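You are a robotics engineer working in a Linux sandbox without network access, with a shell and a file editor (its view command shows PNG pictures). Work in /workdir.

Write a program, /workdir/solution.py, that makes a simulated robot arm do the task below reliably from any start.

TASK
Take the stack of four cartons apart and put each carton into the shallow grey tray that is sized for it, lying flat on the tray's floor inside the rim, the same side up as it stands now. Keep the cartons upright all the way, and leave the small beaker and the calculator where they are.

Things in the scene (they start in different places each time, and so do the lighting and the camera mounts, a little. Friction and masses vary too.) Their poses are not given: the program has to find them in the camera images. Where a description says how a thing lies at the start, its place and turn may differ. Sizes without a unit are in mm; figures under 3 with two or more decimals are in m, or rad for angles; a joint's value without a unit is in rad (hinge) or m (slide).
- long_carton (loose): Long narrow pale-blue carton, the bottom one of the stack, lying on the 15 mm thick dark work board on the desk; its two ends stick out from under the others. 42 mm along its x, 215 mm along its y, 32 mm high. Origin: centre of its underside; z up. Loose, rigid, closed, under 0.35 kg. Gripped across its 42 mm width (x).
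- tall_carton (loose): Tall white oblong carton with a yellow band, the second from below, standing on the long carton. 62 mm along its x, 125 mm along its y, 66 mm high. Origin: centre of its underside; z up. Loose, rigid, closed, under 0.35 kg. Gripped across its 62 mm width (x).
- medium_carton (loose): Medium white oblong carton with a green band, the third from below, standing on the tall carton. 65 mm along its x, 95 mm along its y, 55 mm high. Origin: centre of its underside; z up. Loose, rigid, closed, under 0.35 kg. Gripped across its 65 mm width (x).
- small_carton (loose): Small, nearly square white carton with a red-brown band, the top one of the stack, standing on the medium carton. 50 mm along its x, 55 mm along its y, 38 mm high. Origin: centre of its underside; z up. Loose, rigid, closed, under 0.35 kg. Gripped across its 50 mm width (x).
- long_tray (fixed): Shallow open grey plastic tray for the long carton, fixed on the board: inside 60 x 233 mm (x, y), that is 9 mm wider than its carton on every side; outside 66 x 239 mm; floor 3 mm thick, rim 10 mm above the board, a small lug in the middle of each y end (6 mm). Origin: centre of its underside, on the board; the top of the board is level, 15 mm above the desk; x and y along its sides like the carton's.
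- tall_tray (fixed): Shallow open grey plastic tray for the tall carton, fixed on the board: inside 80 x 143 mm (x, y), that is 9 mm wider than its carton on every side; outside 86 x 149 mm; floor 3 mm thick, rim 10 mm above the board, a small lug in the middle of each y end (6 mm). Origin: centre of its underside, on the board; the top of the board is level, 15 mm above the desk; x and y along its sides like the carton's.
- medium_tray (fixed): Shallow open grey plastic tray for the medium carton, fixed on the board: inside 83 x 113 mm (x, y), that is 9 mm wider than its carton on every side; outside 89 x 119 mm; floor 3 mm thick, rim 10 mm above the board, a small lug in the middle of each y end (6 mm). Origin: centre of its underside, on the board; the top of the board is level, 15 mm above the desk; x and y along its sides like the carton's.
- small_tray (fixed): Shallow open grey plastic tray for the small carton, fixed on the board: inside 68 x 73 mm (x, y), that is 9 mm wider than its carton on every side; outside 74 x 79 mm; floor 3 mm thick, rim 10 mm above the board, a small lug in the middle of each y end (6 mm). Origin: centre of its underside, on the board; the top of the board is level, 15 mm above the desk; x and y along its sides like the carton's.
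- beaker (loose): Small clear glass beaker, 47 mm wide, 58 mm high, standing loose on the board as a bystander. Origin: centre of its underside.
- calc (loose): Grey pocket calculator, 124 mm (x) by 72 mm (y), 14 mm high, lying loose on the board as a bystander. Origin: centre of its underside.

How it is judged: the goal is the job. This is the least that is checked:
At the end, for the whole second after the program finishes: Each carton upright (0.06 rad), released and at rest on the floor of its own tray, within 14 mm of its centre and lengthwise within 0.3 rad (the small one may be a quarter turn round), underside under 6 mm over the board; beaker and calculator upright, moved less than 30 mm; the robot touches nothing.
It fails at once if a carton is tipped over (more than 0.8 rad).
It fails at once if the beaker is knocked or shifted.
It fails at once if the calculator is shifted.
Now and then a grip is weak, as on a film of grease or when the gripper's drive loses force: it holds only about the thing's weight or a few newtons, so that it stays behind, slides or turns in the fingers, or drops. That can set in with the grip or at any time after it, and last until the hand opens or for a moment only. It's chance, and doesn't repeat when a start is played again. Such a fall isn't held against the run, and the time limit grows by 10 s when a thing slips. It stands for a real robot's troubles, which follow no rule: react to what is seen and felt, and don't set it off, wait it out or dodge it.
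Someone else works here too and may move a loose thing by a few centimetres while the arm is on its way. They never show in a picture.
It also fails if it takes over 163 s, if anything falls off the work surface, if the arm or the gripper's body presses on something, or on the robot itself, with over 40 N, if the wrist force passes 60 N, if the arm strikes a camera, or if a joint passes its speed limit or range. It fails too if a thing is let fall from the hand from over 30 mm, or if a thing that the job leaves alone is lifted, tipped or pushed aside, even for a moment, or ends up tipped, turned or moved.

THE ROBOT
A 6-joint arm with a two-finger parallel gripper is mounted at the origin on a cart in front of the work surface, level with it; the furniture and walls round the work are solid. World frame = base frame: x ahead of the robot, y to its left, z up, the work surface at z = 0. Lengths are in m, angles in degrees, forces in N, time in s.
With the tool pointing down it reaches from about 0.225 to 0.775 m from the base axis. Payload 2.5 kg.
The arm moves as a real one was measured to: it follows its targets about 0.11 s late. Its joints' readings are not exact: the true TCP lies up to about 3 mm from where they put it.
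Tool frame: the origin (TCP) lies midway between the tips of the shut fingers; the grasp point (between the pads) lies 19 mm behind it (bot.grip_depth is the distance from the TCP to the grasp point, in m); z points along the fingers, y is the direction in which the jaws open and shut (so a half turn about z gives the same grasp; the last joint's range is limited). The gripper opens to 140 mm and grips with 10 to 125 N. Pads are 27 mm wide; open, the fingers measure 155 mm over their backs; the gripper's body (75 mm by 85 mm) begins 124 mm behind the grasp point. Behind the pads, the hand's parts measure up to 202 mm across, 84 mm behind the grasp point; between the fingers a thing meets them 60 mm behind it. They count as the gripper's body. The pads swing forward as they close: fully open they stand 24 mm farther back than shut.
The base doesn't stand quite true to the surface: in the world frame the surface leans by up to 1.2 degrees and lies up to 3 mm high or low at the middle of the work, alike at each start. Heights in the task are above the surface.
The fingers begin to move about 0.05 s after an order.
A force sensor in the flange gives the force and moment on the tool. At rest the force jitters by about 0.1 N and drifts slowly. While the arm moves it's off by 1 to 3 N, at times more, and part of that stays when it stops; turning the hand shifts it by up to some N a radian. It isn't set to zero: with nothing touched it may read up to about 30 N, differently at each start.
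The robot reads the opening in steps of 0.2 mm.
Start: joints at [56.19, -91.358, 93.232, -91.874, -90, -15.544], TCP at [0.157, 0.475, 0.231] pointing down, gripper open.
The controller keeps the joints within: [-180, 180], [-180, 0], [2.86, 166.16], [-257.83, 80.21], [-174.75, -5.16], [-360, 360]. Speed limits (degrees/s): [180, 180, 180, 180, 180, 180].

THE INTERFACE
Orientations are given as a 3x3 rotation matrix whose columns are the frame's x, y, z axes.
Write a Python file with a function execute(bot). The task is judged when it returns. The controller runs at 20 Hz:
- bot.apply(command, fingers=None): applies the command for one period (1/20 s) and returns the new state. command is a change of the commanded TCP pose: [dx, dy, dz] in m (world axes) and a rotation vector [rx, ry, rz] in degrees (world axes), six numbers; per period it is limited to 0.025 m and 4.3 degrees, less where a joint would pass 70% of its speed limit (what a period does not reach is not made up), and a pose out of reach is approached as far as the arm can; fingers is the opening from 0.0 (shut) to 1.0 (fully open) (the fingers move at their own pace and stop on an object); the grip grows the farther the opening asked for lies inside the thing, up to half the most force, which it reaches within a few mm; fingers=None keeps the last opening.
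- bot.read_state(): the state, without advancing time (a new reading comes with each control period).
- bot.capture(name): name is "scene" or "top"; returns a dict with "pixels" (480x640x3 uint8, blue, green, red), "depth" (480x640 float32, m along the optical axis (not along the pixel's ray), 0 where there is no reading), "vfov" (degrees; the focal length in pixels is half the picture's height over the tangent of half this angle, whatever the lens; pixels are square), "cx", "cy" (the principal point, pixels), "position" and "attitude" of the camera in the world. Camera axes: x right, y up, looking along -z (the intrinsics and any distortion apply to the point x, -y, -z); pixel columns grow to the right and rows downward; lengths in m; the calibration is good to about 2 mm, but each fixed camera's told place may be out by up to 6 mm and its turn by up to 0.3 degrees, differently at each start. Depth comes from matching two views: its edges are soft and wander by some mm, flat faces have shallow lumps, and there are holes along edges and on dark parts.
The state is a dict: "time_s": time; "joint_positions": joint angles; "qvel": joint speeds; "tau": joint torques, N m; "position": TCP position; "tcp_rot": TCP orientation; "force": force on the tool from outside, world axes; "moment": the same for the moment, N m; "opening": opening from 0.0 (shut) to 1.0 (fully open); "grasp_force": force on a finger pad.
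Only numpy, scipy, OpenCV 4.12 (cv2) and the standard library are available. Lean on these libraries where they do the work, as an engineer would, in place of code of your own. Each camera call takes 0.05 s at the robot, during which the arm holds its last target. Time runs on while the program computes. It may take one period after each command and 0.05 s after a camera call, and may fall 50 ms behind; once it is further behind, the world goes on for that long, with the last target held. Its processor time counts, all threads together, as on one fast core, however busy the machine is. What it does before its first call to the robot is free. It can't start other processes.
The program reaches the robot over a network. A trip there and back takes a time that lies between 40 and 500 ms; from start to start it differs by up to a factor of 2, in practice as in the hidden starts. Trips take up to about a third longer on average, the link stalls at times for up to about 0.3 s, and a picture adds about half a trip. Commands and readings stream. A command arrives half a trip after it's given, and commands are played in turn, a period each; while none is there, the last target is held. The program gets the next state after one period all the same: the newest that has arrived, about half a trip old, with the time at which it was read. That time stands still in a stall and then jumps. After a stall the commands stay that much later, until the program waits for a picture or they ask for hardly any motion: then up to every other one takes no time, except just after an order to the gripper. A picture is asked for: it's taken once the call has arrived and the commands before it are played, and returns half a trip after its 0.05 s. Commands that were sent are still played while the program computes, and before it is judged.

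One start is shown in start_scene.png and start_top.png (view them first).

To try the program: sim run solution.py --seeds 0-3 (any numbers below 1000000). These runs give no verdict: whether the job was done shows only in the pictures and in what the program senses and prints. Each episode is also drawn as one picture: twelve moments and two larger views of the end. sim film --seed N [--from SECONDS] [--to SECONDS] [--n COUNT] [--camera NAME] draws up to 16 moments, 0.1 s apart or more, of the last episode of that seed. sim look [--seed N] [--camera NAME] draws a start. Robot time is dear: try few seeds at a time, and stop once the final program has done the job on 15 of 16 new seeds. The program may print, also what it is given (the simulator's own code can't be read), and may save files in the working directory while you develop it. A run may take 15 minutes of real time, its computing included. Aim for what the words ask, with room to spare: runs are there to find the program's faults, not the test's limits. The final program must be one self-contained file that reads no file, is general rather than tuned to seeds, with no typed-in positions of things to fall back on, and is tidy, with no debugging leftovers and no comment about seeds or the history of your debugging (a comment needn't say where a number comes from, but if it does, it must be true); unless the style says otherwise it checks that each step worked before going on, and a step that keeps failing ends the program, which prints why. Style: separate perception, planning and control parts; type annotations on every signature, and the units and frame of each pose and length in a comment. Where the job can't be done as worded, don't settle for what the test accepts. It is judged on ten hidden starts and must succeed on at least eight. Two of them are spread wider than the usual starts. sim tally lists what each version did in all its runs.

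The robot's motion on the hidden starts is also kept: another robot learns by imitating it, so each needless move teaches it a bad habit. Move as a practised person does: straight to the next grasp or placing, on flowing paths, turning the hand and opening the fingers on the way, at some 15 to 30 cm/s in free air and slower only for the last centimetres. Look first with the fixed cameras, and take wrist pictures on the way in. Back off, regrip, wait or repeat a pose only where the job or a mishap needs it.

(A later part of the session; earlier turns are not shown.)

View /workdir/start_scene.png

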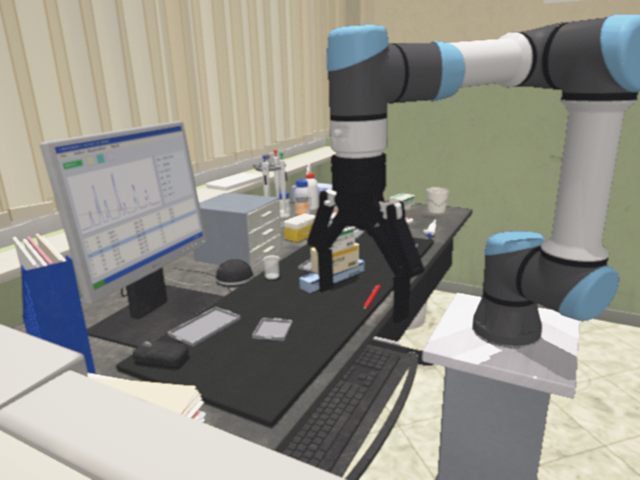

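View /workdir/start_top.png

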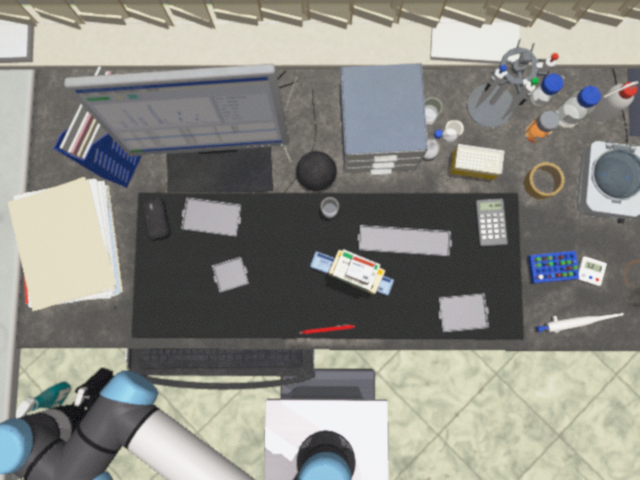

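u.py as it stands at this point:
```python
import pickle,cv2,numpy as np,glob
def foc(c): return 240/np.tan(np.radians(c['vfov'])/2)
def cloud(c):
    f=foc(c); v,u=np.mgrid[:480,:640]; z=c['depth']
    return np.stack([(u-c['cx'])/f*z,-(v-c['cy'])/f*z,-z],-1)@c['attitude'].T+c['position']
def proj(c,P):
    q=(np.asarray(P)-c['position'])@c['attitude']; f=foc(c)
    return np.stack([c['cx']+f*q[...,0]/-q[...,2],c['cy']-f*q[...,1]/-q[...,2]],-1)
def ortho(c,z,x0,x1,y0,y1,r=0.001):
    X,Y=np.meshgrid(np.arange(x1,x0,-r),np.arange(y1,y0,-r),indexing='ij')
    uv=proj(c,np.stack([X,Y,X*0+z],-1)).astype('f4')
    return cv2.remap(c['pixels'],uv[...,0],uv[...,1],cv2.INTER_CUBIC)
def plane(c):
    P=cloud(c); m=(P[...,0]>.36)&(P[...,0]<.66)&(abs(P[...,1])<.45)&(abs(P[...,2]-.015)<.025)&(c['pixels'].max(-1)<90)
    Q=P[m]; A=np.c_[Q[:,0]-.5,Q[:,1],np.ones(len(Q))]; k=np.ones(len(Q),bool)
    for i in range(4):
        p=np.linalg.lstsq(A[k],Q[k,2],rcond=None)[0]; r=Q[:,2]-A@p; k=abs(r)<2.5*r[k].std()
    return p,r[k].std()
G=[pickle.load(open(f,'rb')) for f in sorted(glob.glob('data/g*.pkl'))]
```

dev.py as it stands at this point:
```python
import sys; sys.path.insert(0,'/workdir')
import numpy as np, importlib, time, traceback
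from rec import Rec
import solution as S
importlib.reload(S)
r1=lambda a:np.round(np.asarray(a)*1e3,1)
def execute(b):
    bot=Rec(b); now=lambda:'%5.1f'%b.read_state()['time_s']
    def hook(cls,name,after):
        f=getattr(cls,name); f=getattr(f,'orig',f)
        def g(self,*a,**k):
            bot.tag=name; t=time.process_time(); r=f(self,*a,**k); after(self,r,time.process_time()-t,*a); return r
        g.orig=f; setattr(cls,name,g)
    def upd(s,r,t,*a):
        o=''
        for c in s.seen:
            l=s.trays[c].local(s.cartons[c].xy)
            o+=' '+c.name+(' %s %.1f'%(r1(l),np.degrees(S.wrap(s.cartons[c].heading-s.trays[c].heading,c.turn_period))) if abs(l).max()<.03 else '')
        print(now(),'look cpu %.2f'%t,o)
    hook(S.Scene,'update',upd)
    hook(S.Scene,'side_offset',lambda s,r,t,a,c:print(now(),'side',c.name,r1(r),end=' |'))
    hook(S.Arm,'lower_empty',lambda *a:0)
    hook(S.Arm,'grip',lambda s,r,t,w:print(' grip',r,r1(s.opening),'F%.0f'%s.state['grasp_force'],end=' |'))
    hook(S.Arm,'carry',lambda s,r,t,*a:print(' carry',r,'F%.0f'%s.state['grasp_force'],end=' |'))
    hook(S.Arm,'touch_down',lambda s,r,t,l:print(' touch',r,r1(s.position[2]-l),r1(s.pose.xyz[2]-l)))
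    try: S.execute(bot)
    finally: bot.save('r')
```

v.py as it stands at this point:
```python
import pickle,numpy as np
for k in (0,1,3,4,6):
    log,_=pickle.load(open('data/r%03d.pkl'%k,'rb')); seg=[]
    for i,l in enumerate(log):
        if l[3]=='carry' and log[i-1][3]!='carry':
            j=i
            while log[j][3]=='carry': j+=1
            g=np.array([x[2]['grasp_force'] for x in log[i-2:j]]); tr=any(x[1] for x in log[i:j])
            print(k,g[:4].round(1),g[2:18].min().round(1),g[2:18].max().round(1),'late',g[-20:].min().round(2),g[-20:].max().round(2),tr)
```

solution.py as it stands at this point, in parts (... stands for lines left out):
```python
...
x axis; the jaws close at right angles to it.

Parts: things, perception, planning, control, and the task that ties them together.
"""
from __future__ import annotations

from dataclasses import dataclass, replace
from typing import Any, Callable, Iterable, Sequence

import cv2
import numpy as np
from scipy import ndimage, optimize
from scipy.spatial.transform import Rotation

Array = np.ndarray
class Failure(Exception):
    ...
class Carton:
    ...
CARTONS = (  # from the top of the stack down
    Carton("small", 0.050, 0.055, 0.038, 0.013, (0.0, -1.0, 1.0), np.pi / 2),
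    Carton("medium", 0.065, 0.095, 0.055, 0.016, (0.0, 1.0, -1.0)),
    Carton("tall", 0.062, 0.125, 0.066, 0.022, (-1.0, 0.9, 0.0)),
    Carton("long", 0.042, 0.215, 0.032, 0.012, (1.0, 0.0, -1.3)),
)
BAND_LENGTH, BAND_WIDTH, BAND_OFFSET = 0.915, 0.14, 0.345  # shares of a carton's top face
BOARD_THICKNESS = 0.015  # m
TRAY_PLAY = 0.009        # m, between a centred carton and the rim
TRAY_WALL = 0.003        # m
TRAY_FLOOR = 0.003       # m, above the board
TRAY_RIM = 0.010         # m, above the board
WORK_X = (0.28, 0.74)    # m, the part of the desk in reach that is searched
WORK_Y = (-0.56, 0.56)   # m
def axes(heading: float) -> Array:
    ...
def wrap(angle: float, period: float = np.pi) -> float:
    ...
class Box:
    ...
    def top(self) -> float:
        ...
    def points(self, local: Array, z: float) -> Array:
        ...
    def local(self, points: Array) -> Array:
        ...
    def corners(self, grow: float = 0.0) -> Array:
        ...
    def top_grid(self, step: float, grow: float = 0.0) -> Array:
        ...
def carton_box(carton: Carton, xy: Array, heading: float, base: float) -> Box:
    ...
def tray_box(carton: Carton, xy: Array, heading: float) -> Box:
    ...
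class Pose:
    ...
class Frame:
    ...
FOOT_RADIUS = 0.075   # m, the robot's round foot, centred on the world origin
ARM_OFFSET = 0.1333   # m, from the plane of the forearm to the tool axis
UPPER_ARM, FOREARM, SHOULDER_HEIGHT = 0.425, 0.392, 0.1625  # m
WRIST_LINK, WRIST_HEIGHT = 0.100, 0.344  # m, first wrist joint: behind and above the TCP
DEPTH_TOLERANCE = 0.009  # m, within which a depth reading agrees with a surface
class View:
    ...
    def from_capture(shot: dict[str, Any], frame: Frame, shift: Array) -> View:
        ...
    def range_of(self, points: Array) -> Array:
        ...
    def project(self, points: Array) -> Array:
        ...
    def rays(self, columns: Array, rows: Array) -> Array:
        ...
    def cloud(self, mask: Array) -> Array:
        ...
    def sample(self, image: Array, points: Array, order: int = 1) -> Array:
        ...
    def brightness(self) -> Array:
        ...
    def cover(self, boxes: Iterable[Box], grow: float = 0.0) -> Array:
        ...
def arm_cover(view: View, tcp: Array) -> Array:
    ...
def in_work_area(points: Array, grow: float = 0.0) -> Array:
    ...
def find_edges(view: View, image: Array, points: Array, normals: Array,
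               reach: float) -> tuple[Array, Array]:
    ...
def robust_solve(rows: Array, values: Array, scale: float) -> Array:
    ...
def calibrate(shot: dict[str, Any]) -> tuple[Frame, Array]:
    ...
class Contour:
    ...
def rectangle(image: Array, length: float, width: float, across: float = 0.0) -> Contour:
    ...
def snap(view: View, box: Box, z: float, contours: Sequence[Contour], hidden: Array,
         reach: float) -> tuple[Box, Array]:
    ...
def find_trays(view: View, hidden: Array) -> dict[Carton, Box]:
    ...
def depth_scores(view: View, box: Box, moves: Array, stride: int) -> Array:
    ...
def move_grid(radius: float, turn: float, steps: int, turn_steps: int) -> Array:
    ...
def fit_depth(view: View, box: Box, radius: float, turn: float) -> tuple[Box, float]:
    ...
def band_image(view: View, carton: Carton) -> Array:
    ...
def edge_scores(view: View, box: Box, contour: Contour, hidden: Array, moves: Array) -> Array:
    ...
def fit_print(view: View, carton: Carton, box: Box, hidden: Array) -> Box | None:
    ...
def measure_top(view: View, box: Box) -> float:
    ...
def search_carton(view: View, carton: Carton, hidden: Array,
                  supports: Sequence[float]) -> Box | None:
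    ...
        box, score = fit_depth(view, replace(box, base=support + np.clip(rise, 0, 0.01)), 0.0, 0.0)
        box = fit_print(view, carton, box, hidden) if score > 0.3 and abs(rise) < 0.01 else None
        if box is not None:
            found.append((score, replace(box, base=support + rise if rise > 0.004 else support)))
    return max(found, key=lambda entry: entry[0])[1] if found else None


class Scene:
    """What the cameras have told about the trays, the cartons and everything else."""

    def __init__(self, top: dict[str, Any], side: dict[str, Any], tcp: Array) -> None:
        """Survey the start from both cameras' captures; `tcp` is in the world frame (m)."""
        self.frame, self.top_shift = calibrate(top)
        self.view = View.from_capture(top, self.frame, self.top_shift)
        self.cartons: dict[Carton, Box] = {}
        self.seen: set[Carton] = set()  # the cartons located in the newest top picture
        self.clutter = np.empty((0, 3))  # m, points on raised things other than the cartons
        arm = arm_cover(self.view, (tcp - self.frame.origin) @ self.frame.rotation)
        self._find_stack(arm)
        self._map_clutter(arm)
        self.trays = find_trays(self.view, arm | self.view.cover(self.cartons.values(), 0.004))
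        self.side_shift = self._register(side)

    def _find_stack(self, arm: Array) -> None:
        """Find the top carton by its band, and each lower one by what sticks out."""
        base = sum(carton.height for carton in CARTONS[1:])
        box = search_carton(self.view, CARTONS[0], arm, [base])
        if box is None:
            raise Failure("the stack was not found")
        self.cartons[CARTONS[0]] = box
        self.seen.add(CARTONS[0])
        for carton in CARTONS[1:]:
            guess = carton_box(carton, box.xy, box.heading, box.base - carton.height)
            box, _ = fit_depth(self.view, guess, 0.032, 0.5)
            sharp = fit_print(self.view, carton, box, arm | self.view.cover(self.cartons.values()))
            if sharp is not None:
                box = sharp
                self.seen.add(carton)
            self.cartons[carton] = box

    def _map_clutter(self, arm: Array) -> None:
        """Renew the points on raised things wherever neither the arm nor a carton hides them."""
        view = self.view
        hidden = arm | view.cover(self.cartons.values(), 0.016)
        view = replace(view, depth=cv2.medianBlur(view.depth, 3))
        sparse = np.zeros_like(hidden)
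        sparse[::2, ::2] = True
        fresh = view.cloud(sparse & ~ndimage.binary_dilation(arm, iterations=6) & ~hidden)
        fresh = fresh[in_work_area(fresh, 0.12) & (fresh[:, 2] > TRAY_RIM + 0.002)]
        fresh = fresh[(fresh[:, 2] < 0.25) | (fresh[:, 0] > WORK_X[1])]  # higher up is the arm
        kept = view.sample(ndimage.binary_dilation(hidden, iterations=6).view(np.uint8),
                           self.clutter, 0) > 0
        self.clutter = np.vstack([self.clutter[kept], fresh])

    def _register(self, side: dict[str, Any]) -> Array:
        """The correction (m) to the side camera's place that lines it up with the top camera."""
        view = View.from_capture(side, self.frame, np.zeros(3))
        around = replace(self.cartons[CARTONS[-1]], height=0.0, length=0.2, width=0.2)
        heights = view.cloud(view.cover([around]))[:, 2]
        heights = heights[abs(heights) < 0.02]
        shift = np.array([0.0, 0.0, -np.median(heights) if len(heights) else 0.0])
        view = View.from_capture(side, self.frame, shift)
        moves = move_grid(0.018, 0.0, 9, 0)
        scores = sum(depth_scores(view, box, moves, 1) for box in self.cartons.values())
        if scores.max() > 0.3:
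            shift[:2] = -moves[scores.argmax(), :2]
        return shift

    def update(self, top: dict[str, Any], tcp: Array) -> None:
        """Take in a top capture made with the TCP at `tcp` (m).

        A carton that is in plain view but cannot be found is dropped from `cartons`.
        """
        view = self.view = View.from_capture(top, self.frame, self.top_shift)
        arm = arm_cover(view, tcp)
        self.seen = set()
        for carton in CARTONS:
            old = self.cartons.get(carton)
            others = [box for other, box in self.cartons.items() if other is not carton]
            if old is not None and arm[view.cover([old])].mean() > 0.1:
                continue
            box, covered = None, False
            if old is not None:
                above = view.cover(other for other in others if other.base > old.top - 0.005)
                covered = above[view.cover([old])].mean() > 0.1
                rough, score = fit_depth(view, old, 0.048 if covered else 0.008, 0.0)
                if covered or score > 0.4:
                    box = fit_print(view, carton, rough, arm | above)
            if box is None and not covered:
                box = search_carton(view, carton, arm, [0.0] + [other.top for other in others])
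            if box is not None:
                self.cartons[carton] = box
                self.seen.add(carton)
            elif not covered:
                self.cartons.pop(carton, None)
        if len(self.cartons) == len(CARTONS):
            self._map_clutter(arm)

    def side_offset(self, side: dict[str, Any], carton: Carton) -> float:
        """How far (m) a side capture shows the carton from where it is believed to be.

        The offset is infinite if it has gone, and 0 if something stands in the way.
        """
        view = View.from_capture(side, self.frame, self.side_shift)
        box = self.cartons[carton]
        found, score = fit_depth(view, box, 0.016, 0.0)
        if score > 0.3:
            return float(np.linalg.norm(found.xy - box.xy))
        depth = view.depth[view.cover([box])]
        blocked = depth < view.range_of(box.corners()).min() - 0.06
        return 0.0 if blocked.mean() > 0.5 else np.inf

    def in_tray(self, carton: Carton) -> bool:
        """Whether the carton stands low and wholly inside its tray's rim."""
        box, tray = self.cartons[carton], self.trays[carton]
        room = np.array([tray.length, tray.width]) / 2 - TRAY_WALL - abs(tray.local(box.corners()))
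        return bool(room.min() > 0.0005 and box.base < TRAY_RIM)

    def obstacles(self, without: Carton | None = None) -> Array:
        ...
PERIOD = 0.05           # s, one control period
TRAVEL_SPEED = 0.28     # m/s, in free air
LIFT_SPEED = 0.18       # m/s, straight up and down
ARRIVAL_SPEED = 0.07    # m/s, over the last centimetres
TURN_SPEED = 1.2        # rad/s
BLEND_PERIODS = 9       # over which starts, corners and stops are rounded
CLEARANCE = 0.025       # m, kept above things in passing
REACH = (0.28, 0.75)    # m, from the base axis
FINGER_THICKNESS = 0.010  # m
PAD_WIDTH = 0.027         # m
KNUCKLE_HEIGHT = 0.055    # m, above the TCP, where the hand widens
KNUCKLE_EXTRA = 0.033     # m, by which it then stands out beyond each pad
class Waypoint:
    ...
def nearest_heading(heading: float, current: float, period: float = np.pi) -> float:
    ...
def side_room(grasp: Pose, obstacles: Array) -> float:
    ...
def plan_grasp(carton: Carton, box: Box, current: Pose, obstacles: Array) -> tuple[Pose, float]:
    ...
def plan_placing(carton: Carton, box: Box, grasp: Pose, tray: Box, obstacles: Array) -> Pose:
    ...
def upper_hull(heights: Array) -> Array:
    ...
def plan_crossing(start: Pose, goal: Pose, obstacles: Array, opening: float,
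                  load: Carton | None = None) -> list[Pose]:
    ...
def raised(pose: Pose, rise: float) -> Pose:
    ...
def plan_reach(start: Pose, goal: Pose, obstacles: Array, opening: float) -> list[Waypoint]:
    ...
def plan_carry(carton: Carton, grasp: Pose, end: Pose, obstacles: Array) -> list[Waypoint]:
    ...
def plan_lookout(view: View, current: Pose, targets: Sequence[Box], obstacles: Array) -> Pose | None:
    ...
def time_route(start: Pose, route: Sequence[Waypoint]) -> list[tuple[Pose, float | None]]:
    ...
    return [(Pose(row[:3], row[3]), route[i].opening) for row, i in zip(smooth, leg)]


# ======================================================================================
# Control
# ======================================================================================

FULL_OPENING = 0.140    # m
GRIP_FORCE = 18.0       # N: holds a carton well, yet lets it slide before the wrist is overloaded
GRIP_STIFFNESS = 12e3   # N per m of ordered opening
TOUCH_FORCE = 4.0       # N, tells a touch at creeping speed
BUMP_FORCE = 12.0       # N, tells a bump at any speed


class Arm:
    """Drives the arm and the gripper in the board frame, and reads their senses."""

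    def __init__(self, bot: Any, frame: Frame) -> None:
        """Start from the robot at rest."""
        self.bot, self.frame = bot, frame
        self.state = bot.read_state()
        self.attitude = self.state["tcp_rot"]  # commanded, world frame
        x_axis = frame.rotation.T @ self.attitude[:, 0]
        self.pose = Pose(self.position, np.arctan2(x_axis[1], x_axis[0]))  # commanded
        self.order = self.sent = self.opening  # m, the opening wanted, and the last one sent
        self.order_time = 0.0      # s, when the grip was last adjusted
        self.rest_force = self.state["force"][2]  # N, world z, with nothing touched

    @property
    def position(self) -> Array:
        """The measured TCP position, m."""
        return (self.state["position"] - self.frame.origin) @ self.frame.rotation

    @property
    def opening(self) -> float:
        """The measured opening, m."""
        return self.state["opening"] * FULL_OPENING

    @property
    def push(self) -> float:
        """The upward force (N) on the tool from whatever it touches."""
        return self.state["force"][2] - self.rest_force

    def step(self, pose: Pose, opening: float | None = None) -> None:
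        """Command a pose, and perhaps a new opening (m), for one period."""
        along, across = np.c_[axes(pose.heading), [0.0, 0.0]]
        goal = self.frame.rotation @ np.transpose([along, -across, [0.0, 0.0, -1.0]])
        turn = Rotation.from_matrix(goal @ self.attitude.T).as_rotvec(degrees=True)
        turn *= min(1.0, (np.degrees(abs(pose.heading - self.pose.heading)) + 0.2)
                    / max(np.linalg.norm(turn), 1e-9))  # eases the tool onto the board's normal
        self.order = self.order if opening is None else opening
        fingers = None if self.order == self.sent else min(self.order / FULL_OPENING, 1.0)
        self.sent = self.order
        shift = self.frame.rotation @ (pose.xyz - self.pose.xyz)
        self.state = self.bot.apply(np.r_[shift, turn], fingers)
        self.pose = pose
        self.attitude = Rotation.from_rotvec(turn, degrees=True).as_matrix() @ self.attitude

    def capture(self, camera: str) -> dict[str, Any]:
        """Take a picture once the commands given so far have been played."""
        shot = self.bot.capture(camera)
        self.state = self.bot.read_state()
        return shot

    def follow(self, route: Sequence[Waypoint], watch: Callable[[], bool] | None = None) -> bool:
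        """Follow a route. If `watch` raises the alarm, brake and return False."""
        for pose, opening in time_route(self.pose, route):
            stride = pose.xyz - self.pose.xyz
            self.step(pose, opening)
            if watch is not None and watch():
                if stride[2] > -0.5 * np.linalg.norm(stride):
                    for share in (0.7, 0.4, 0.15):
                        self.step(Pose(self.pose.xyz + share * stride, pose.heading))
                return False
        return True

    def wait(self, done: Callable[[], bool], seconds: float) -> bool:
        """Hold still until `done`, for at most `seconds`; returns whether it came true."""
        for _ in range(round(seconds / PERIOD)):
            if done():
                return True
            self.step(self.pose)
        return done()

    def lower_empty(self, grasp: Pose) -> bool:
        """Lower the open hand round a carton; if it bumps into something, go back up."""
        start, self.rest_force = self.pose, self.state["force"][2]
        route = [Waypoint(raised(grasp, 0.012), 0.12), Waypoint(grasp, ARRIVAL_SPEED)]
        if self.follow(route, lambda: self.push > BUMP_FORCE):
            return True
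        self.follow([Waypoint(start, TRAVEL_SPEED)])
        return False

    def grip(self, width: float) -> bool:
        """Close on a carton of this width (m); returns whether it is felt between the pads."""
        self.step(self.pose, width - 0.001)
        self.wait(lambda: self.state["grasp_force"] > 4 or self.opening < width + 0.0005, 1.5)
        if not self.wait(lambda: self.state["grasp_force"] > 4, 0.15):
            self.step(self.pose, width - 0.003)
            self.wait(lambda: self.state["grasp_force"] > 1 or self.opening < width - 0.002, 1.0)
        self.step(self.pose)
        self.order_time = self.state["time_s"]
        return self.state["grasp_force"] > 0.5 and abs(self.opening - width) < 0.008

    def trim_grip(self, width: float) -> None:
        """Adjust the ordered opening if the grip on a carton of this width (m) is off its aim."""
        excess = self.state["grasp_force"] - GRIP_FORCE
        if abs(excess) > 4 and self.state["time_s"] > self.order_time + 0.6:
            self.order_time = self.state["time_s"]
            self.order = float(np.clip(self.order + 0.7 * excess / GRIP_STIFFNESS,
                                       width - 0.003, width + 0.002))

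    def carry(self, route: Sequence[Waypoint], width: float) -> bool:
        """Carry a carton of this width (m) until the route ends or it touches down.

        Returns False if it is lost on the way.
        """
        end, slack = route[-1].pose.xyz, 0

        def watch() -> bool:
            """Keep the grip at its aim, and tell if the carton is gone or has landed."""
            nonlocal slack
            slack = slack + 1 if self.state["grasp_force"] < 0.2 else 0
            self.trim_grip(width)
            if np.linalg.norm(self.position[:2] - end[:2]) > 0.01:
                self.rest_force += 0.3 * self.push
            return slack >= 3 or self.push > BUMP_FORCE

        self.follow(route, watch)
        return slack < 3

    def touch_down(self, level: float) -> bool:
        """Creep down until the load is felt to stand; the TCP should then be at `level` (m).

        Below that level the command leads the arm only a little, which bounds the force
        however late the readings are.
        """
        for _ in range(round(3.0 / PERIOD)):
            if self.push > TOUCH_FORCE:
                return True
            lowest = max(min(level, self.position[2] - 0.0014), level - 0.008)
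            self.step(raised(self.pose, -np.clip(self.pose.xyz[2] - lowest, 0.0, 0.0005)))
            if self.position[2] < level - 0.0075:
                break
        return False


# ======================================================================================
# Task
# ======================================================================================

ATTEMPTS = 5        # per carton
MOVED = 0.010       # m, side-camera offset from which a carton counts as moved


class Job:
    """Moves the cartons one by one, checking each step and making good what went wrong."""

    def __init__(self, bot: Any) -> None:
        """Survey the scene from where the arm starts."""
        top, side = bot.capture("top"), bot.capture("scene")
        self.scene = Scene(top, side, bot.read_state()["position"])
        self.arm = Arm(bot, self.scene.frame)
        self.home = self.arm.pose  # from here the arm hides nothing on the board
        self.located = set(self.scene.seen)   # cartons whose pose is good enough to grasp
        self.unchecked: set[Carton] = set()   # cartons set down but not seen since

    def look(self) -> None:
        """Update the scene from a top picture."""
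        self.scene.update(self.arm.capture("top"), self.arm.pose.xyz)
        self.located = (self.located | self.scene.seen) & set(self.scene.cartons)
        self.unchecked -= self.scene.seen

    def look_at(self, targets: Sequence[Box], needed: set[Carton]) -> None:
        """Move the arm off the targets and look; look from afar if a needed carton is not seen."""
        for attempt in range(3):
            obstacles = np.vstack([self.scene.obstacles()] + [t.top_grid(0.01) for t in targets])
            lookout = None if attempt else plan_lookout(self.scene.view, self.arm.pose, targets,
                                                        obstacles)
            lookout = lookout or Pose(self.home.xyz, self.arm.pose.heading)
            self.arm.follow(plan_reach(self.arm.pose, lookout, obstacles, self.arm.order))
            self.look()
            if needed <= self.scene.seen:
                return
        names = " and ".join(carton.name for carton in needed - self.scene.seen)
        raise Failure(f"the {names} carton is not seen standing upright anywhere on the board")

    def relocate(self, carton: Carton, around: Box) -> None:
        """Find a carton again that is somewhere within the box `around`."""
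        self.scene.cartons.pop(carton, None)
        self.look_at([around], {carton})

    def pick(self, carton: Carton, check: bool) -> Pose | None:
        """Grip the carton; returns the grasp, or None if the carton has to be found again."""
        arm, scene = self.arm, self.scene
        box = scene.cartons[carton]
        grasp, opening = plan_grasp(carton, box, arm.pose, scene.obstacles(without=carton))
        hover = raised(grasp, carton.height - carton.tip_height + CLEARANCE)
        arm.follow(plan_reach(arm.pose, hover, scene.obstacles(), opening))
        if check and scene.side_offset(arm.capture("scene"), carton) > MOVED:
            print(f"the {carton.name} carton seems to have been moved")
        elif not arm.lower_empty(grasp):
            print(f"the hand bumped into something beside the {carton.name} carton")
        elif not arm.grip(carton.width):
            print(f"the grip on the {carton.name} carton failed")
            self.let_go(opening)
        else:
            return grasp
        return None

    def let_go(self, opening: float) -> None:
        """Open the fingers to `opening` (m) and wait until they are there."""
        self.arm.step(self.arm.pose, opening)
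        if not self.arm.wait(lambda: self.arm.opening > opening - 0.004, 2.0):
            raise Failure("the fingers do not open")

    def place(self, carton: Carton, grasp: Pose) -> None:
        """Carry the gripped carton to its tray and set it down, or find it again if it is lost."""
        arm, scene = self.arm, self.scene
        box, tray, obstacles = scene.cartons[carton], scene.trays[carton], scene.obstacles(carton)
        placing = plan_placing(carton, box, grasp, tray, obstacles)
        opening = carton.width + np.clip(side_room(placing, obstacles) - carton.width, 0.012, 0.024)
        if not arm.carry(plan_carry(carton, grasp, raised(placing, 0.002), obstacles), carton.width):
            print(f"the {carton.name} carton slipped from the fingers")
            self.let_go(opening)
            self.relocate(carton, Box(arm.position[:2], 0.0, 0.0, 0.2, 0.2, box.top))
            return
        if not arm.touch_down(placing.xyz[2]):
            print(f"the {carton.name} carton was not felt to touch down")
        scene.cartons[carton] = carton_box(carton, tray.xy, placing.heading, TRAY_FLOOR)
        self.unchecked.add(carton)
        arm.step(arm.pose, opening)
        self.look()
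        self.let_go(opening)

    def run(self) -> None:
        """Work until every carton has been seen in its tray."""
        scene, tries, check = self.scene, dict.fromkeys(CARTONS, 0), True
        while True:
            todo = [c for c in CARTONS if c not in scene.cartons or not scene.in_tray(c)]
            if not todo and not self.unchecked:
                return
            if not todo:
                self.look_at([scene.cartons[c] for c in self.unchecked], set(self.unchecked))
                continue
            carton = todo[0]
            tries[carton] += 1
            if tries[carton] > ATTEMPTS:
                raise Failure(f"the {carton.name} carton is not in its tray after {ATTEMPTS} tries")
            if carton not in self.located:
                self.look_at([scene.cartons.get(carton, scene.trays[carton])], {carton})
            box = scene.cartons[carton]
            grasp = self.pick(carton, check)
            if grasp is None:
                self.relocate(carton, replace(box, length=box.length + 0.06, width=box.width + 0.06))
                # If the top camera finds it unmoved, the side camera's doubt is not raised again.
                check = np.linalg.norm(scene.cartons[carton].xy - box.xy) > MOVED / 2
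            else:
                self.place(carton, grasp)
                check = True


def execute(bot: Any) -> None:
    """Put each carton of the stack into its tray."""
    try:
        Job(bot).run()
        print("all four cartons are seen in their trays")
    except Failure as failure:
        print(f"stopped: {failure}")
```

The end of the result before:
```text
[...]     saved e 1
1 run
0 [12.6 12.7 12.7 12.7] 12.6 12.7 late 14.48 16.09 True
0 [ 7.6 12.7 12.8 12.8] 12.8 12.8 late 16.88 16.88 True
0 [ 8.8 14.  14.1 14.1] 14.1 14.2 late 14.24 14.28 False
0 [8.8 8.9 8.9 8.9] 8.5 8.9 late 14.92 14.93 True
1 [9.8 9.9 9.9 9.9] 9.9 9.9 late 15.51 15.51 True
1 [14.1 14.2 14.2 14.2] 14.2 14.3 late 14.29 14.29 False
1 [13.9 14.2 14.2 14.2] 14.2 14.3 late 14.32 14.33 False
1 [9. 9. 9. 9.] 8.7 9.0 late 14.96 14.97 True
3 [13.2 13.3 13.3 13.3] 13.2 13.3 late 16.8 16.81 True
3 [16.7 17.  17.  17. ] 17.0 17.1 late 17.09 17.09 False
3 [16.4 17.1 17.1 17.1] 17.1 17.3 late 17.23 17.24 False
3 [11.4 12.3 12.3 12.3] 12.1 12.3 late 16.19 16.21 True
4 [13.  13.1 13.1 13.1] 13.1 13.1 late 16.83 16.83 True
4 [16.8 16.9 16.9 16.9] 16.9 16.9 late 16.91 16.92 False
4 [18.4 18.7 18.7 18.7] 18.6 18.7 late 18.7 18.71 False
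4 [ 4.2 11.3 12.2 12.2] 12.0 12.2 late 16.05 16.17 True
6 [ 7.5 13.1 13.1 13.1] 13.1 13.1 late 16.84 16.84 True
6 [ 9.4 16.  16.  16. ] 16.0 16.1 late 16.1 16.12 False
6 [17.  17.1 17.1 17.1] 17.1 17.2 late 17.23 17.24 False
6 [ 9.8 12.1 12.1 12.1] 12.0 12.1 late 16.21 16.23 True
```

```bash
cd /workdir; python3 - <<'E'
s=open('solution.py').read()
a=s.index("class Scene:"); b=s.index("    def _register(")
s=s[:a]+'''class Scene:
    """What the cameras have told about the trays, the cartons and everything else."""

    def __init__(self, top: dict[str, Any], side: dict[str, Any], tcp: Array) -> None:
        """Survey the start from both cameras' captures; `tcp` is in the world frame (m)."""
        self.frame, self.top_shift = calibrate(top)
        self.view = View.from_capture(top, self.frame, self.top_shift)
        self.cartons: dict[Carton, Box] = {}  # where each was last known to be
        self.seen: set[Carton] = set()   # located sharply in the newest top picture
        self.sharp: set[Carton] = set()  # located sharply, and not known to have moved since
        self.lost: set[Carton] = set()   # known not to be where `cartons` has them
        self.clutter = np.empty((0, 3))  # m, points on raised things other than the cartons
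        arm = arm_cover(self.view, (tcp - self.frame.origin) @ self.frame.rotation)
        box = search_carton(self.view, CARTONS[0], arm, [sum(c.height for c in CARTONS[1:])])
        if box is None:
            raise Failure("the stack was not found")
        self._record(CARTONS[0], box)
        for upper, carton in zip(CARTONS, CARTONS[1:]):
            self._locate_under(carton, self.cartons[upper], arm)
        self._map_clutter(arm)
        self.trays = find_trays(self.view, arm | self.view.cover(self.cartons.values(), 0.004))
        self.side_shift = self._register(side)

    def _record(self, carton: Carton, box: Box, sharp: bool = True) -> None:
        """Note where a carton has been found, sharply or only roughly."""
        old = self.cartons.get(carton)
        if old is not None and np.linalg.norm(box.xy - old.xy) > 0.01:
            taken = self.view.cover([box], 0.016).view(np.uint8)  # it may have passed for clutter
            self.clutter = self.clutter[self.view.sample(taken, self.clutter, 0) == 0]
        self.cartons[carton] = box
        self.lost.discard(carton)
        self.sharp.discard(carton)
        if sharp:
            self.seen.add(carton)
            self.sharp.add(carton)

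    def _locate_under(self, carton: Carton, upper: Box, arm: Array) -> None:
        """Locate a carton by what sticks out from under the box that stands on it."""
        hidden = arm | self.view.cover(box for box in self.cartons.values()
                                       if box.base > upper.base - 0.005)
        old = self.cartons.get(carton)
        box = None if old is None else fit_print(self.view, carton, old, hidden)
        if box is None or np.linalg.norm(box.xy - old.xy) > 0.003:
            guess = carton_box(carton, upper.xy, upper.heading, upper.base - carton.height)
            rough, _ = fit_depth(self.view, guess, 0.032, 0.5)
            box = fit_print(self.view, carton, rough, hidden)
            if box is None and (old is None or np.linalg.norm(rough.xy - old.xy) > 0.012):
                self._record(carton, rough, sharp=False)
        if box is not None:
            self._record(carton, box)

    def _locate_free(self, carton: Carton, arm: Array) -> None:
        """Locate a carton with nothing on it, where it was or else anywhere on the board."""
        rough, score = fit_depth(self.view, self.cartons[carton], 0.008, 0.0)
        level = abs(measure_top(self.view, rough) - rough.top) < 0.008
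        box = fit_print(self.view, carton, rough, arm) if score > 0.4 and level else None
        if box is None:
            supports = [0.0] + [box.top for c, box in self.cartons.items() if c is not carton]
            box = search_carton(self.view, carton, arm, supports)
        if box is None:
            self.forget(carton)
        else:
            self._record(carton, box)

    def _map_clutter(self, arm: Array) -> None:
        """Renew the points on raised things wherever neither the arm nor a carton hides them."""
        view = replace(self.view, depth=cv2.medianBlur(self.view.depth, 3))
        hidden = (cv2.dilate(arm.view(np.uint8), np.ones((13, 13), np.uint8))
                  | view.cover(self.cartons.values(), 0.016))
        sparse = np.zeros_like(arm)
        sparse[::2, ::2] = True
        fresh = view.cloud(sparse & (hidden == 0))
        robot = ((np.hypot(*fresh[:, :2].T) < WORK_X[0])
                 | ((fresh[:, 2] > 0.25) & in_work_area(fresh * [1, 0, 0]))
                 | (fresh[:, 0] < WORK_X[0]))
        fresh = fresh[in_work_area(fresh, 0.12) & (fresh[:, 2] > TRAY_RIM + 0.002) & ~robot]
        self.clutter = np.vstack([self.clutter[view.sample(hidden, self.clutter, 0) > 0], fresh])

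'''+s[b:]
s=s.replace('''        robot = ((np.hypot(*fresh[:, :2].T) < WORK_X[0])
                 | ((fresh[:, 2] > 0.25) & in_work_area(fresh * [1, 0, 0]))
                 | (fresh[:, 0] < WORK_X[0]))
''','''        robot = (fresh[:, 0] < WORK_X[0]) | ((fresh[:, 0] < WORK_X[1]) & (fresh[:, 2] > 0.25))
''')
a=s.index("    def update(self"); b=s.index("    def side_offset(")
s=s[:a]+'''    def update(self, top: dict[str, Any], tcp: Array) -> None:
        """Take in a top capture made with the TCP at `tcp` (m)."""
        self.view = View.from_capture(top, self.frame, self.top_shift)
        arm = arm_cover(self.view, tcp)
        self.seen = set()
        for carton in CARTONS:
            box = self.cartons[carton]
            if arm[self.view.cover([box])].mean() > 0.1:
                continue
            uppers = [other for other in self.cartons.values() if abs(other.base - box.top) < 0.005
                      and np.linalg.norm(other.xy - box.xy) < 0.1]
            if uppers:
                self._locate_under(carton, uppers[0], arm)
            else:
                self._locate_free(carton, arm)
        if not self.lost:
            self._map_clutter(arm)

    def forget(self, carton: Carton) -> None:
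        """Note that a carton has to be found again."""
        self.lost.add(carton)
        self.sharp.discard(carton)

'''+s[b:]
s=s.replace('''        """Whether the carton stands low and wholly inside its tray's rim."""''','''        """Whether the carton is believed to stand low and wholly inside its tray's rim."""''')
s=s.replace("return bool(room.min() > 0.0005 and box.base < TRAY_RIM)","return bool(room.min() > 0.0005 and box.base < TRAY_RIM and carton not in self.lost)")

a=s.index("FULL_OPENING = 0.140")
s=s[:a]+'''FULL_OPENING = 0.140  # m
GRIP_BITE = 0.0009    # m inside the carton: some 13 N, so it slides before the wrist is overloaded
SQUEEZE_BITE = 0.004  # m inside the carton, to hold on to one that slips
FIRM_FORCE = 6.0      # N on a pad, the least that counts as a sound grip
SLIP_DROP = 0.8       # N, the fall in pad force that tells a slide of a few mm, or a weak drive
TOUCH_FORCE = 4.0     # N, tells a touch at creeping speed
BUMP_FORCE = 12.0     # N, tells a bump at any speed


class Carried(Enum):
    """How a carry ended."""
    SOUND = "just above the goal, the grip unchanged"
    SLID = "well above the goal, the carton perhaps hanging lower"
    WEAK = "back at the start, let go, as the grip gave way before the lift"
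    LOST = "on the way, the hand empty"


class Arm:
    """Drives the arm and the gripper in the board frame, and reads their senses."""

    def __init__(self, bot: Any, frame: Frame) -> None:
        """Start from the robot at rest."""
        self.bot, self.frame = bot, frame
        self.state = bot.read_state()
        self.attitude = self.state["tcp_rot"]  # commanded, world frame
        x_axis = frame.rotation.T @ self.attitude[:, 0]
        self.pose = Pose(self.position, np.arctan2(x_axis[1], x_axis[0]))  # commanded
        self.stride = np.zeros(3)  # m, the last period's commanded move
        self.order = self.opening  # m, the opening last ordered
        self.rest_force = self.state["force"][2]  # N, world z, with nothing touched

    @property
    def position(self) -> Array:
        """The measured TCP position, m."""
        return (self.state["position"] - self.frame.origin) @ self.frame.rotation

    @property
    def opening(self) -> float:
        """The measured opening, m."""
        return self.state["opening"] * FULL_OPENING

    @property
    def pad_force(self) -> float:
        """The force on a finger pad, N."""
        return self.state["grasp_force"]

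    @property
    def push(self) -> float:
        """The upward force (N) on the tool from whatever it touches."""
        return self.state["force"][2] - self.rest_force

    def step(self, pose: Pose, opening: float | None = None) -> None:
        """Command a pose, and perhaps a new opening (m), for one period."""
        along, across = np.c_[axes(pose.heading), [0.0, 0.0]]
        goal = self.frame.rotation @ np.transpose([along, -across, [0.0, 0.0, -1.0]])
        turn = Rotation.from_matrix(goal @ self.attitude.T).as_rotvec(degrees=True)
        turn *= min(1.0, (np.degrees(abs(pose.heading - self.pose.heading)) + 0.2)
                    / max(np.linalg.norm(turn), 1e-9))  # eases the tool onto the board's normal
        fingers = None
        if opening is not None and opening != self.order:
            self.order, fingers = opening, min(opening / FULL_OPENING, 1.0)
        self.stride, self.pose = pose.xyz - self.pose.xyz, pose
        self.state = self.bot.apply(np.r_[self.frame.rotation @ self.stride, turn], fingers)
        self.attitude = Rotation.from_rotvec(turn, degrees=True).as_matrix() @ self.attitude

    def capture(self, camera: str) -> dict[str, Any]:
        """Take a picture once the commands given so far have been played."""
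        shot = self.bot.capture(camera)
        self.state = self.bot.read_state()
        return shot

    def follow(self, route: Sequence[Waypoint], limit: float = np.inf) -> bool:
        """Follow a route; stop short and return False if pushed up with over `limit` (N)."""
        for pose, opening in time_route(self.pose, route):
            self.step(pose, opening)
            if self.push > limit:
                return False
        return True

    def brake(self) -> None:
        """Come to rest from the present speed, going no lower."""
        stride = np.maximum(self.stride, [-np.inf, -np.inf, 0.0])
        for share in (0.8, 0.55, 0.3, 0.1):
            self.step(Pose(self.pose.xyz + share * stride, self.pose.heading))

    def wait(self, done: Callable[[], bool], seconds: float) -> bool:
        """Hold still until `done`, for at most `seconds`; returns whether it came true."""
        for _ in range(round(seconds / PERIOD)):
            if done():
                return True
            self.step(self.pose)
        return done()

    def lower_empty(self, grasp: Pose) -> bool:
        """Lower the open hand round a carton; if it bumps into something, go back up."""
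        start, self.rest_force = self.pose, self.state["force"][2]
        if self.follow([Waypoint(raised(grasp, 0.012), 0.12), Waypoint(grasp, ARRIVAL_SPEED)],
                       BUMP_FORCE):
            return True
        self.follow([Waypoint(start, TRAVEL_SPEED)])
        return False

    def grip(self, width: float) -> bool:
        """Close on a carton of this width (m); returns whether the grip is sound."""
        self.step(self.pose, width - GRIP_BITE)
        self.wait(lambda: self.pad_force > FIRM_FORCE or self.opening < width + 0.001, 2.0)
        since = self.state["time_s"]
        self.wait(lambda: self.state["time_s"] > since + (0.0 if self.holds(width) else 0.3), 1.0)
        return self.holds(width)

    def holds(self, width: float) -> bool:
        """Whether the pads press soundly on something of this width (m)."""
        return self.pad_force > FIRM_FORCE and abs(self.opening - width) < 0.0025

    def open(self, opening: float) -> None:
        """Open the fingers to `opening` (m) and wait until they are there."""
        self.step(self.pose, opening)
        if not self.wait(lambda: self.opening > opening - 0.004, 2.0):
            raise Failure("the fingers do not open")

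    def carry(self, route: Sequence[Waypoint], carton: Carton) -> Carried:
        """Carry the gripped carton along a route, feeling for slips.

        The pad force falls when the carton slides towards the fingertips. The hand then grips
        harder and stays high enough for the carton to hang from the very tips.
        """
        start, end = self.pose, route[-1].pose
        high = end.xyz[2] + carton.height - carton.tip_height + TRAY_RIM  # m
        peak, slid, empty = self.pad_force, False, 0
        for pose, _ in time_route(start, route):
            remaining = np.linalg.norm(self.pose.xyz[:2] - end.xyz[:2])
            if slid:
                if remaining < 1e-4:
                    break
                floor = min(high, self.pose.xyz[2] + LIFT_SPEED * PERIOD)
                pose = raised(pose, max(floor - pose.xyz[2], 0.0))
            self.step(pose, carton.width - SQUEEZE_BITE if slid and remaining > 0.03 else None)
            peak = max(peak, self.pad_force)
            slid = slid or self.pad_force < peak - SLIP_DROP
            empty = empty + 1 if self.pad_force < 0.2 else 0
            if slid and np.linalg.norm(pose.xyz - start.xyz) < 0.016:
                self.step(pose, carton.width + 0.014)
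                self.follow([Waypoint(start, LIFT_SPEED)])
                return Carried.WEAK
            if empty >= 3:
                self.brake()
                return Carried.LOST
            if np.linalg.norm(self.position[:2] - end.xyz[:2]) > 0.02 and abs(self.push) < 8:
                self.rest_force += 0.3 * self.push
            elif self.push > BUMP_FORCE and remaining < 0.003:
                break
        return Carried.SLID if slid else Carried.SOUND

    def touch_down(self, level: float) -> bool:
        """Creep down until the load is felt to stand; the TCP should then be at `level` (m).

        Below that level the command leads the arm only a little, which bounds the force
        however late the readings are. Returns whether the touch was felt.
        """
        for _ in range(round(3.0 / PERIOD)):
            if self.push > TOUCH_FORCE:
                return True
            if self.pad_force < 0.2 or self.position[2] < level - 0.005:
                break
            lowest = min(level, self.position[2] - 0.0014)
            self.step(raised(self.pose, -np.clip(self.pose.xyz[2] - lowest, 0.0, 0.0005)))
        return False


# ======================================================================================
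# Task
# ======================================================================================

ATTEMPTS = 5   # tries at each carton
REGRIPS = 3    # grips within one try
MOVED = 0.010  # m, side-camera offset from which a carton counts as moved


class Job:
    """Moves the cartons one by one, checking each step and making good what went wrong."""

    def __init__(self, bot: Any) -> None:
        """Survey the scene from where the arm starts."""
        top, side = bot.capture("top"), bot.capture("scene")
        self.scene = Scene(top, side, bot.read_state()["position"])
        self.arm = Arm(bot, self.scene.frame)
        self.home = self.arm.pose  # from here the arm hides nothing on the board
        self.trust_side = True     # whether the next side picture is heeded

    def look(self) -> None:
        """Update the scene from a top picture."""
        self.scene.update(self.arm.capture("top"), self.arm.pose.xyz)

    def look_for(self, cartons: set[Carton], regions: Sequence[Box] = ()) -> None:
        """Move the arm off these cartons and regions and look; if that fails, look from afar."""
        arm, scene = self.arm, self.scene
        targets = [scene.cartons[carton] for carton in cartons] + list(regions)
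        obstacles = np.vstack([scene.obstacles()] + [box.top_grid(0.02) for box in regions])
        afar = Pose(self.home.xyz, arm.pose.heading)
        for lookout in (plan_lookout(scene.view, arm.pose, targets, obstacles) or afar, afar, afar):
            if lookout is not arm.pose:
                arm.follow(plan_reach(arm.pose, lookout, obstacles, arm.order))
            self.look()
            if cartons <= scene.sharp:
                return
        names = " and ".join(carton.name for carton in cartons - scene.sharp)
        raise Failure(f"the {names} carton is not seen standing upright on the board")

    def find_again(self, carton: Carton, why: str, regions: Sequence[Box] = ()) -> None:
        """Say what befell the carton, and find it near where it was or in the regions."""
        print(f"{carton.name} carton: {why}")
        old = self.scene.cartons[carton]
        self.scene.forget(carton)
        around = replace(old, length=old.length + 0.06, width=old.width + 0.06)
        self.look_for({carton}, [around, *regions])

    def approach(self, carton: Carton) -> Pose | None:
        """Bring the open fingers round the carton; returns the grasp, or None after a mishap."""
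        arm, scene = self.arm, self.scene
        box = scene.cartons[carton]
        grasp, opening = plan_grasp(carton, box, arm.pose, scene.obstacles(without=carton))
        hover = raised(grasp, carton.height - carton.tip_height + CLEARANCE)
        arm.follow(plan_reach(arm.pose, hover, scene.obstacles(), opening))
        if self.trust_side and scene.side_offset(arm.capture("scene"), carton) > MOVED:
            self.find_again(carton, "it seems to have been moved")
            self.trust_side = np.linalg.norm(scene.cartons[carton].xy - box.xy) > MOVED / 2
            return None
        self.trust_side = True
        if not arm.lower_empty(grasp):
            self.find_again(carton, "the hand bumped into something beside it")
            return None
        return grasp

    def transfer(self, carton: Carton, grasp: Pose) -> None:
        """Grip the carton at `grasp` and take it to its tray, or find it again after a mishap."""
        arm, scene = self.arm, self.scene
        box, obstacles = scene.cartons[carton], scene.obstacles(without=carton)
        placing = plan_placing(carton, box, grasp, scene.trays[carton], obstacles)
        route = plan_carry(carton, grasp, raised(placing, 0.002), obstacles)
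        for _ in range(REGRIPS):
            gripped = arm.grip(carton.width)
            outcome = arm.carry(route, carton) if gripped else Carried.WEAK
            if outcome is not Carried.WEAK or (not gripped and arm.pad_force < 0.2):
                break
            print(f"{carton.name} carton: the grip is not sound")
            arm.open(carton.width + 0.014)
        if outcome is Carried.WEAK:
            arm.open(carton.width + 0.014)
            self.find_again(carton, "it could not be gripped")
        elif outcome is Carried.LOST:
            fall = Box(arm.position[:2], 0.0, 0.0, 0.16, 0.16, carton.length / 2)
            self.find_again(carton, "it slipped from the fingers", [fall])
        else:
            room = side_room(placing, obstacles) - carton.width
            self.set_down(carton, placing, outcome, carton.width + np.clip(room, 0.012, 0.024))

    def set_down(self, carton: Carton, placing: Pose, outcome: Carried, opening: float) -> None:
        """Lower the carton onto its tray's floor, open to `opening` (m) and look meanwhile."""
        arm, scene = self.arm, self.scene
        if outcome is Carried.SLID:
            print(f"{carton.name} carton: it slid in the fingers")
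            arm.follow([Waypoint(raised(placing, 0.002), 0.025, carton.width - GRIP_BITE)],
                       TOUCH_FORCE)
        if not arm.touch_down(placing.xyz[2]):
            print(f"{carton.name} carton: it was not felt to touch down")
        scene.assume_in_tray(carton, placing.heading)
        arm.step(arm.pose, opening)
        self.look()
        arm.open(opening)

    def run(self) -> None:
        """Work until every carton has been seen in its tray."""
        scene, tries = self.scene, dict.fromkeys(CARTONS, 0)
        while True:
            carton = next((carton for carton in CARTONS if not scene.in_tray(carton)), None)
            if carton is None and len(scene.sharp) == len(CARTONS):
                return
            if carton is None or carton not in scene.sharp:
                self.look_for({carton} if carton else set(CARTONS) - scene.sharp)
                continue
            tries[carton] += 1
            if tries[carton] > ATTEMPTS:
                raise Failure(f"the {carton.name} carton is not in its tray after {ATTEMPTS} tries")
            grasp = self.approach(carton)
            if grasp is not None:
                self.transfer(carton, grasp)


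def execute(bot: Any) -> None:
    """Put each carton of the stack into its tray."""
    try:
        Job(bot).run()
        print("all four cartons have been seen in their trays")
    except Failure as failure:
        print(f"stopped: {failure}")
'''
s=s.replace('''    def side_offset(''','''    def assume_in_tray(self, carton: Carton, heading: float) -> None:
        """Note that a carton was set down in its tray at this heading (rad), as yet unseen."""
        self.cartons[carton] = carton_box(carton, self.trays[carton].xy, heading, TRAY_FLOOR)
        self.sharp.discard(carton)

    def side_offset(''')
s=s.replace("from typing import","from enum import Enum\nfrom typing import")
s=s.replace("if lookout is not arm.pose:","if np.linalg.norm(lookout.xyz - arm.pose.xyz) > 0.001:")
open('solution.py','w').write(s)
d=open('dev.py').read()
d=d.replace("print(' carry',r,","print(' carry',r.name,")
open('dev.py','w').write(d)
E
cat > t3.py <<'E'
# replay recorded pictures: side check with true and shifted beliefs; partial fits against later full fits
from u import *
import solution as S, sys, time
from dataclasses import replace
for k in map(int,sys.argv[1:]):
    log,pics=pickle.load(open('data/r%03d.pkl'%k,'rb'))
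    sc=S.Scene(pics[0][1],pics[1][1],pics[1][3]['position']); first=dict(sc.cartons); fs=set(sc.sharp); n=0;o=''
    for name,shot,i,st in pics[2:]:
        tcp=(st['position']-sc.frame.origin)@sc.frame.rotation
        if name=='scene':
            c=min(S.CARTONS,key=lambda c:abs(sc.cartons[c].top+.025-tcp[2])+np.linalg.norm(sc.cartons[c].xy-tcp[:2])); b=sc.cartons[c]; r0=sc.side_offset(shot,c); r=[]
            for d in(.02,.035,.05):
                rr=[]
                for a in np.arange(8)*np.pi/4:
                    sc.cartons[c]=replace(b,xy=b.xy+d*S.axes(a+b.heading)[0]); rr.append(sc.side_offset(shot,c))
                r.append(min(rr))
            sc.cartons[c]=b
            o+=f' | {c.name}{"" if c in fs else "?"} {np.round(b.local(first[c].xy)*1e3)} {r0*1e3:.0f} {np.round(np.array(r)*1e3)}'
        else:
            if tcp[2]<.03: sc.assume_in_tray(c,sc.trays[c].heading)
            sc.update(shot,tcp)
    print(k,o)
E
OMP_NUM_THREADS=1 python3 t3.py 0 1 2 3 4 5 6 7
```

```text
0  | small [0. 0.] 2 [17. 24. inf] | medium [-0.  0.] 0 [19. 23. inf] | tall [0. 0.] 3 [18. 23. inf] | long [0. 0.] 0 [18.  6.  6.]
1  | small [0. 0.] 2 [19. 30. inf] | medium [ 0. -1.] 2 [17. 23. inf] | tall? [ 2. -1.] 0 [18. 22. inf] | long [ 0. -0.] 0 [19. 15. 15.]
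2  | small [0. 0.] 6 [14. 22. inf] | medium [0. 0.] 3 [17. 23. inf]
3  | small [0. 0.] 4 [15. 23. inf] | medium [-0.  0.] 4 [16. 22. inf] | tall [ 1. -1.] 2 [18. 22. 22.] | long [0. 0.] 0 [18. 22. 22.]
4  | small [0. 0.] 3 [18. 31. inf] | medium [0. 1.] 3 [18. 22. inf] | tall [ 0. -0.] 3 [16. 22. inf] | long [-0.  0.] 3 [18. 22. 22.]
5  | small [0. 0.] 2 [18. 31. inf] | medium [-0.  0.] 2 [18. 31. inf] | medium [ 1. -3.] 2 [18. 22. inf] | tall [-1.  2.] 4 [16. 22. inf] | long [ 0. -0.] 2 [18. 22. 22.]
6  | small [0. 0.] 4 [16. 23. 31.] | medium [-1.  1.] 3 [17. 24. inf] | tall [-0. -0.] 2 [18. 24. inf] | long [-1.  0.] 2 [18. 26. inf]
7  | small [0. 0.] 4 [16. 22. inf] | medium [-0.  1.] 4 [16. 30. inf] | tall [-0. -1.] 3 [17. 24. inf]
```

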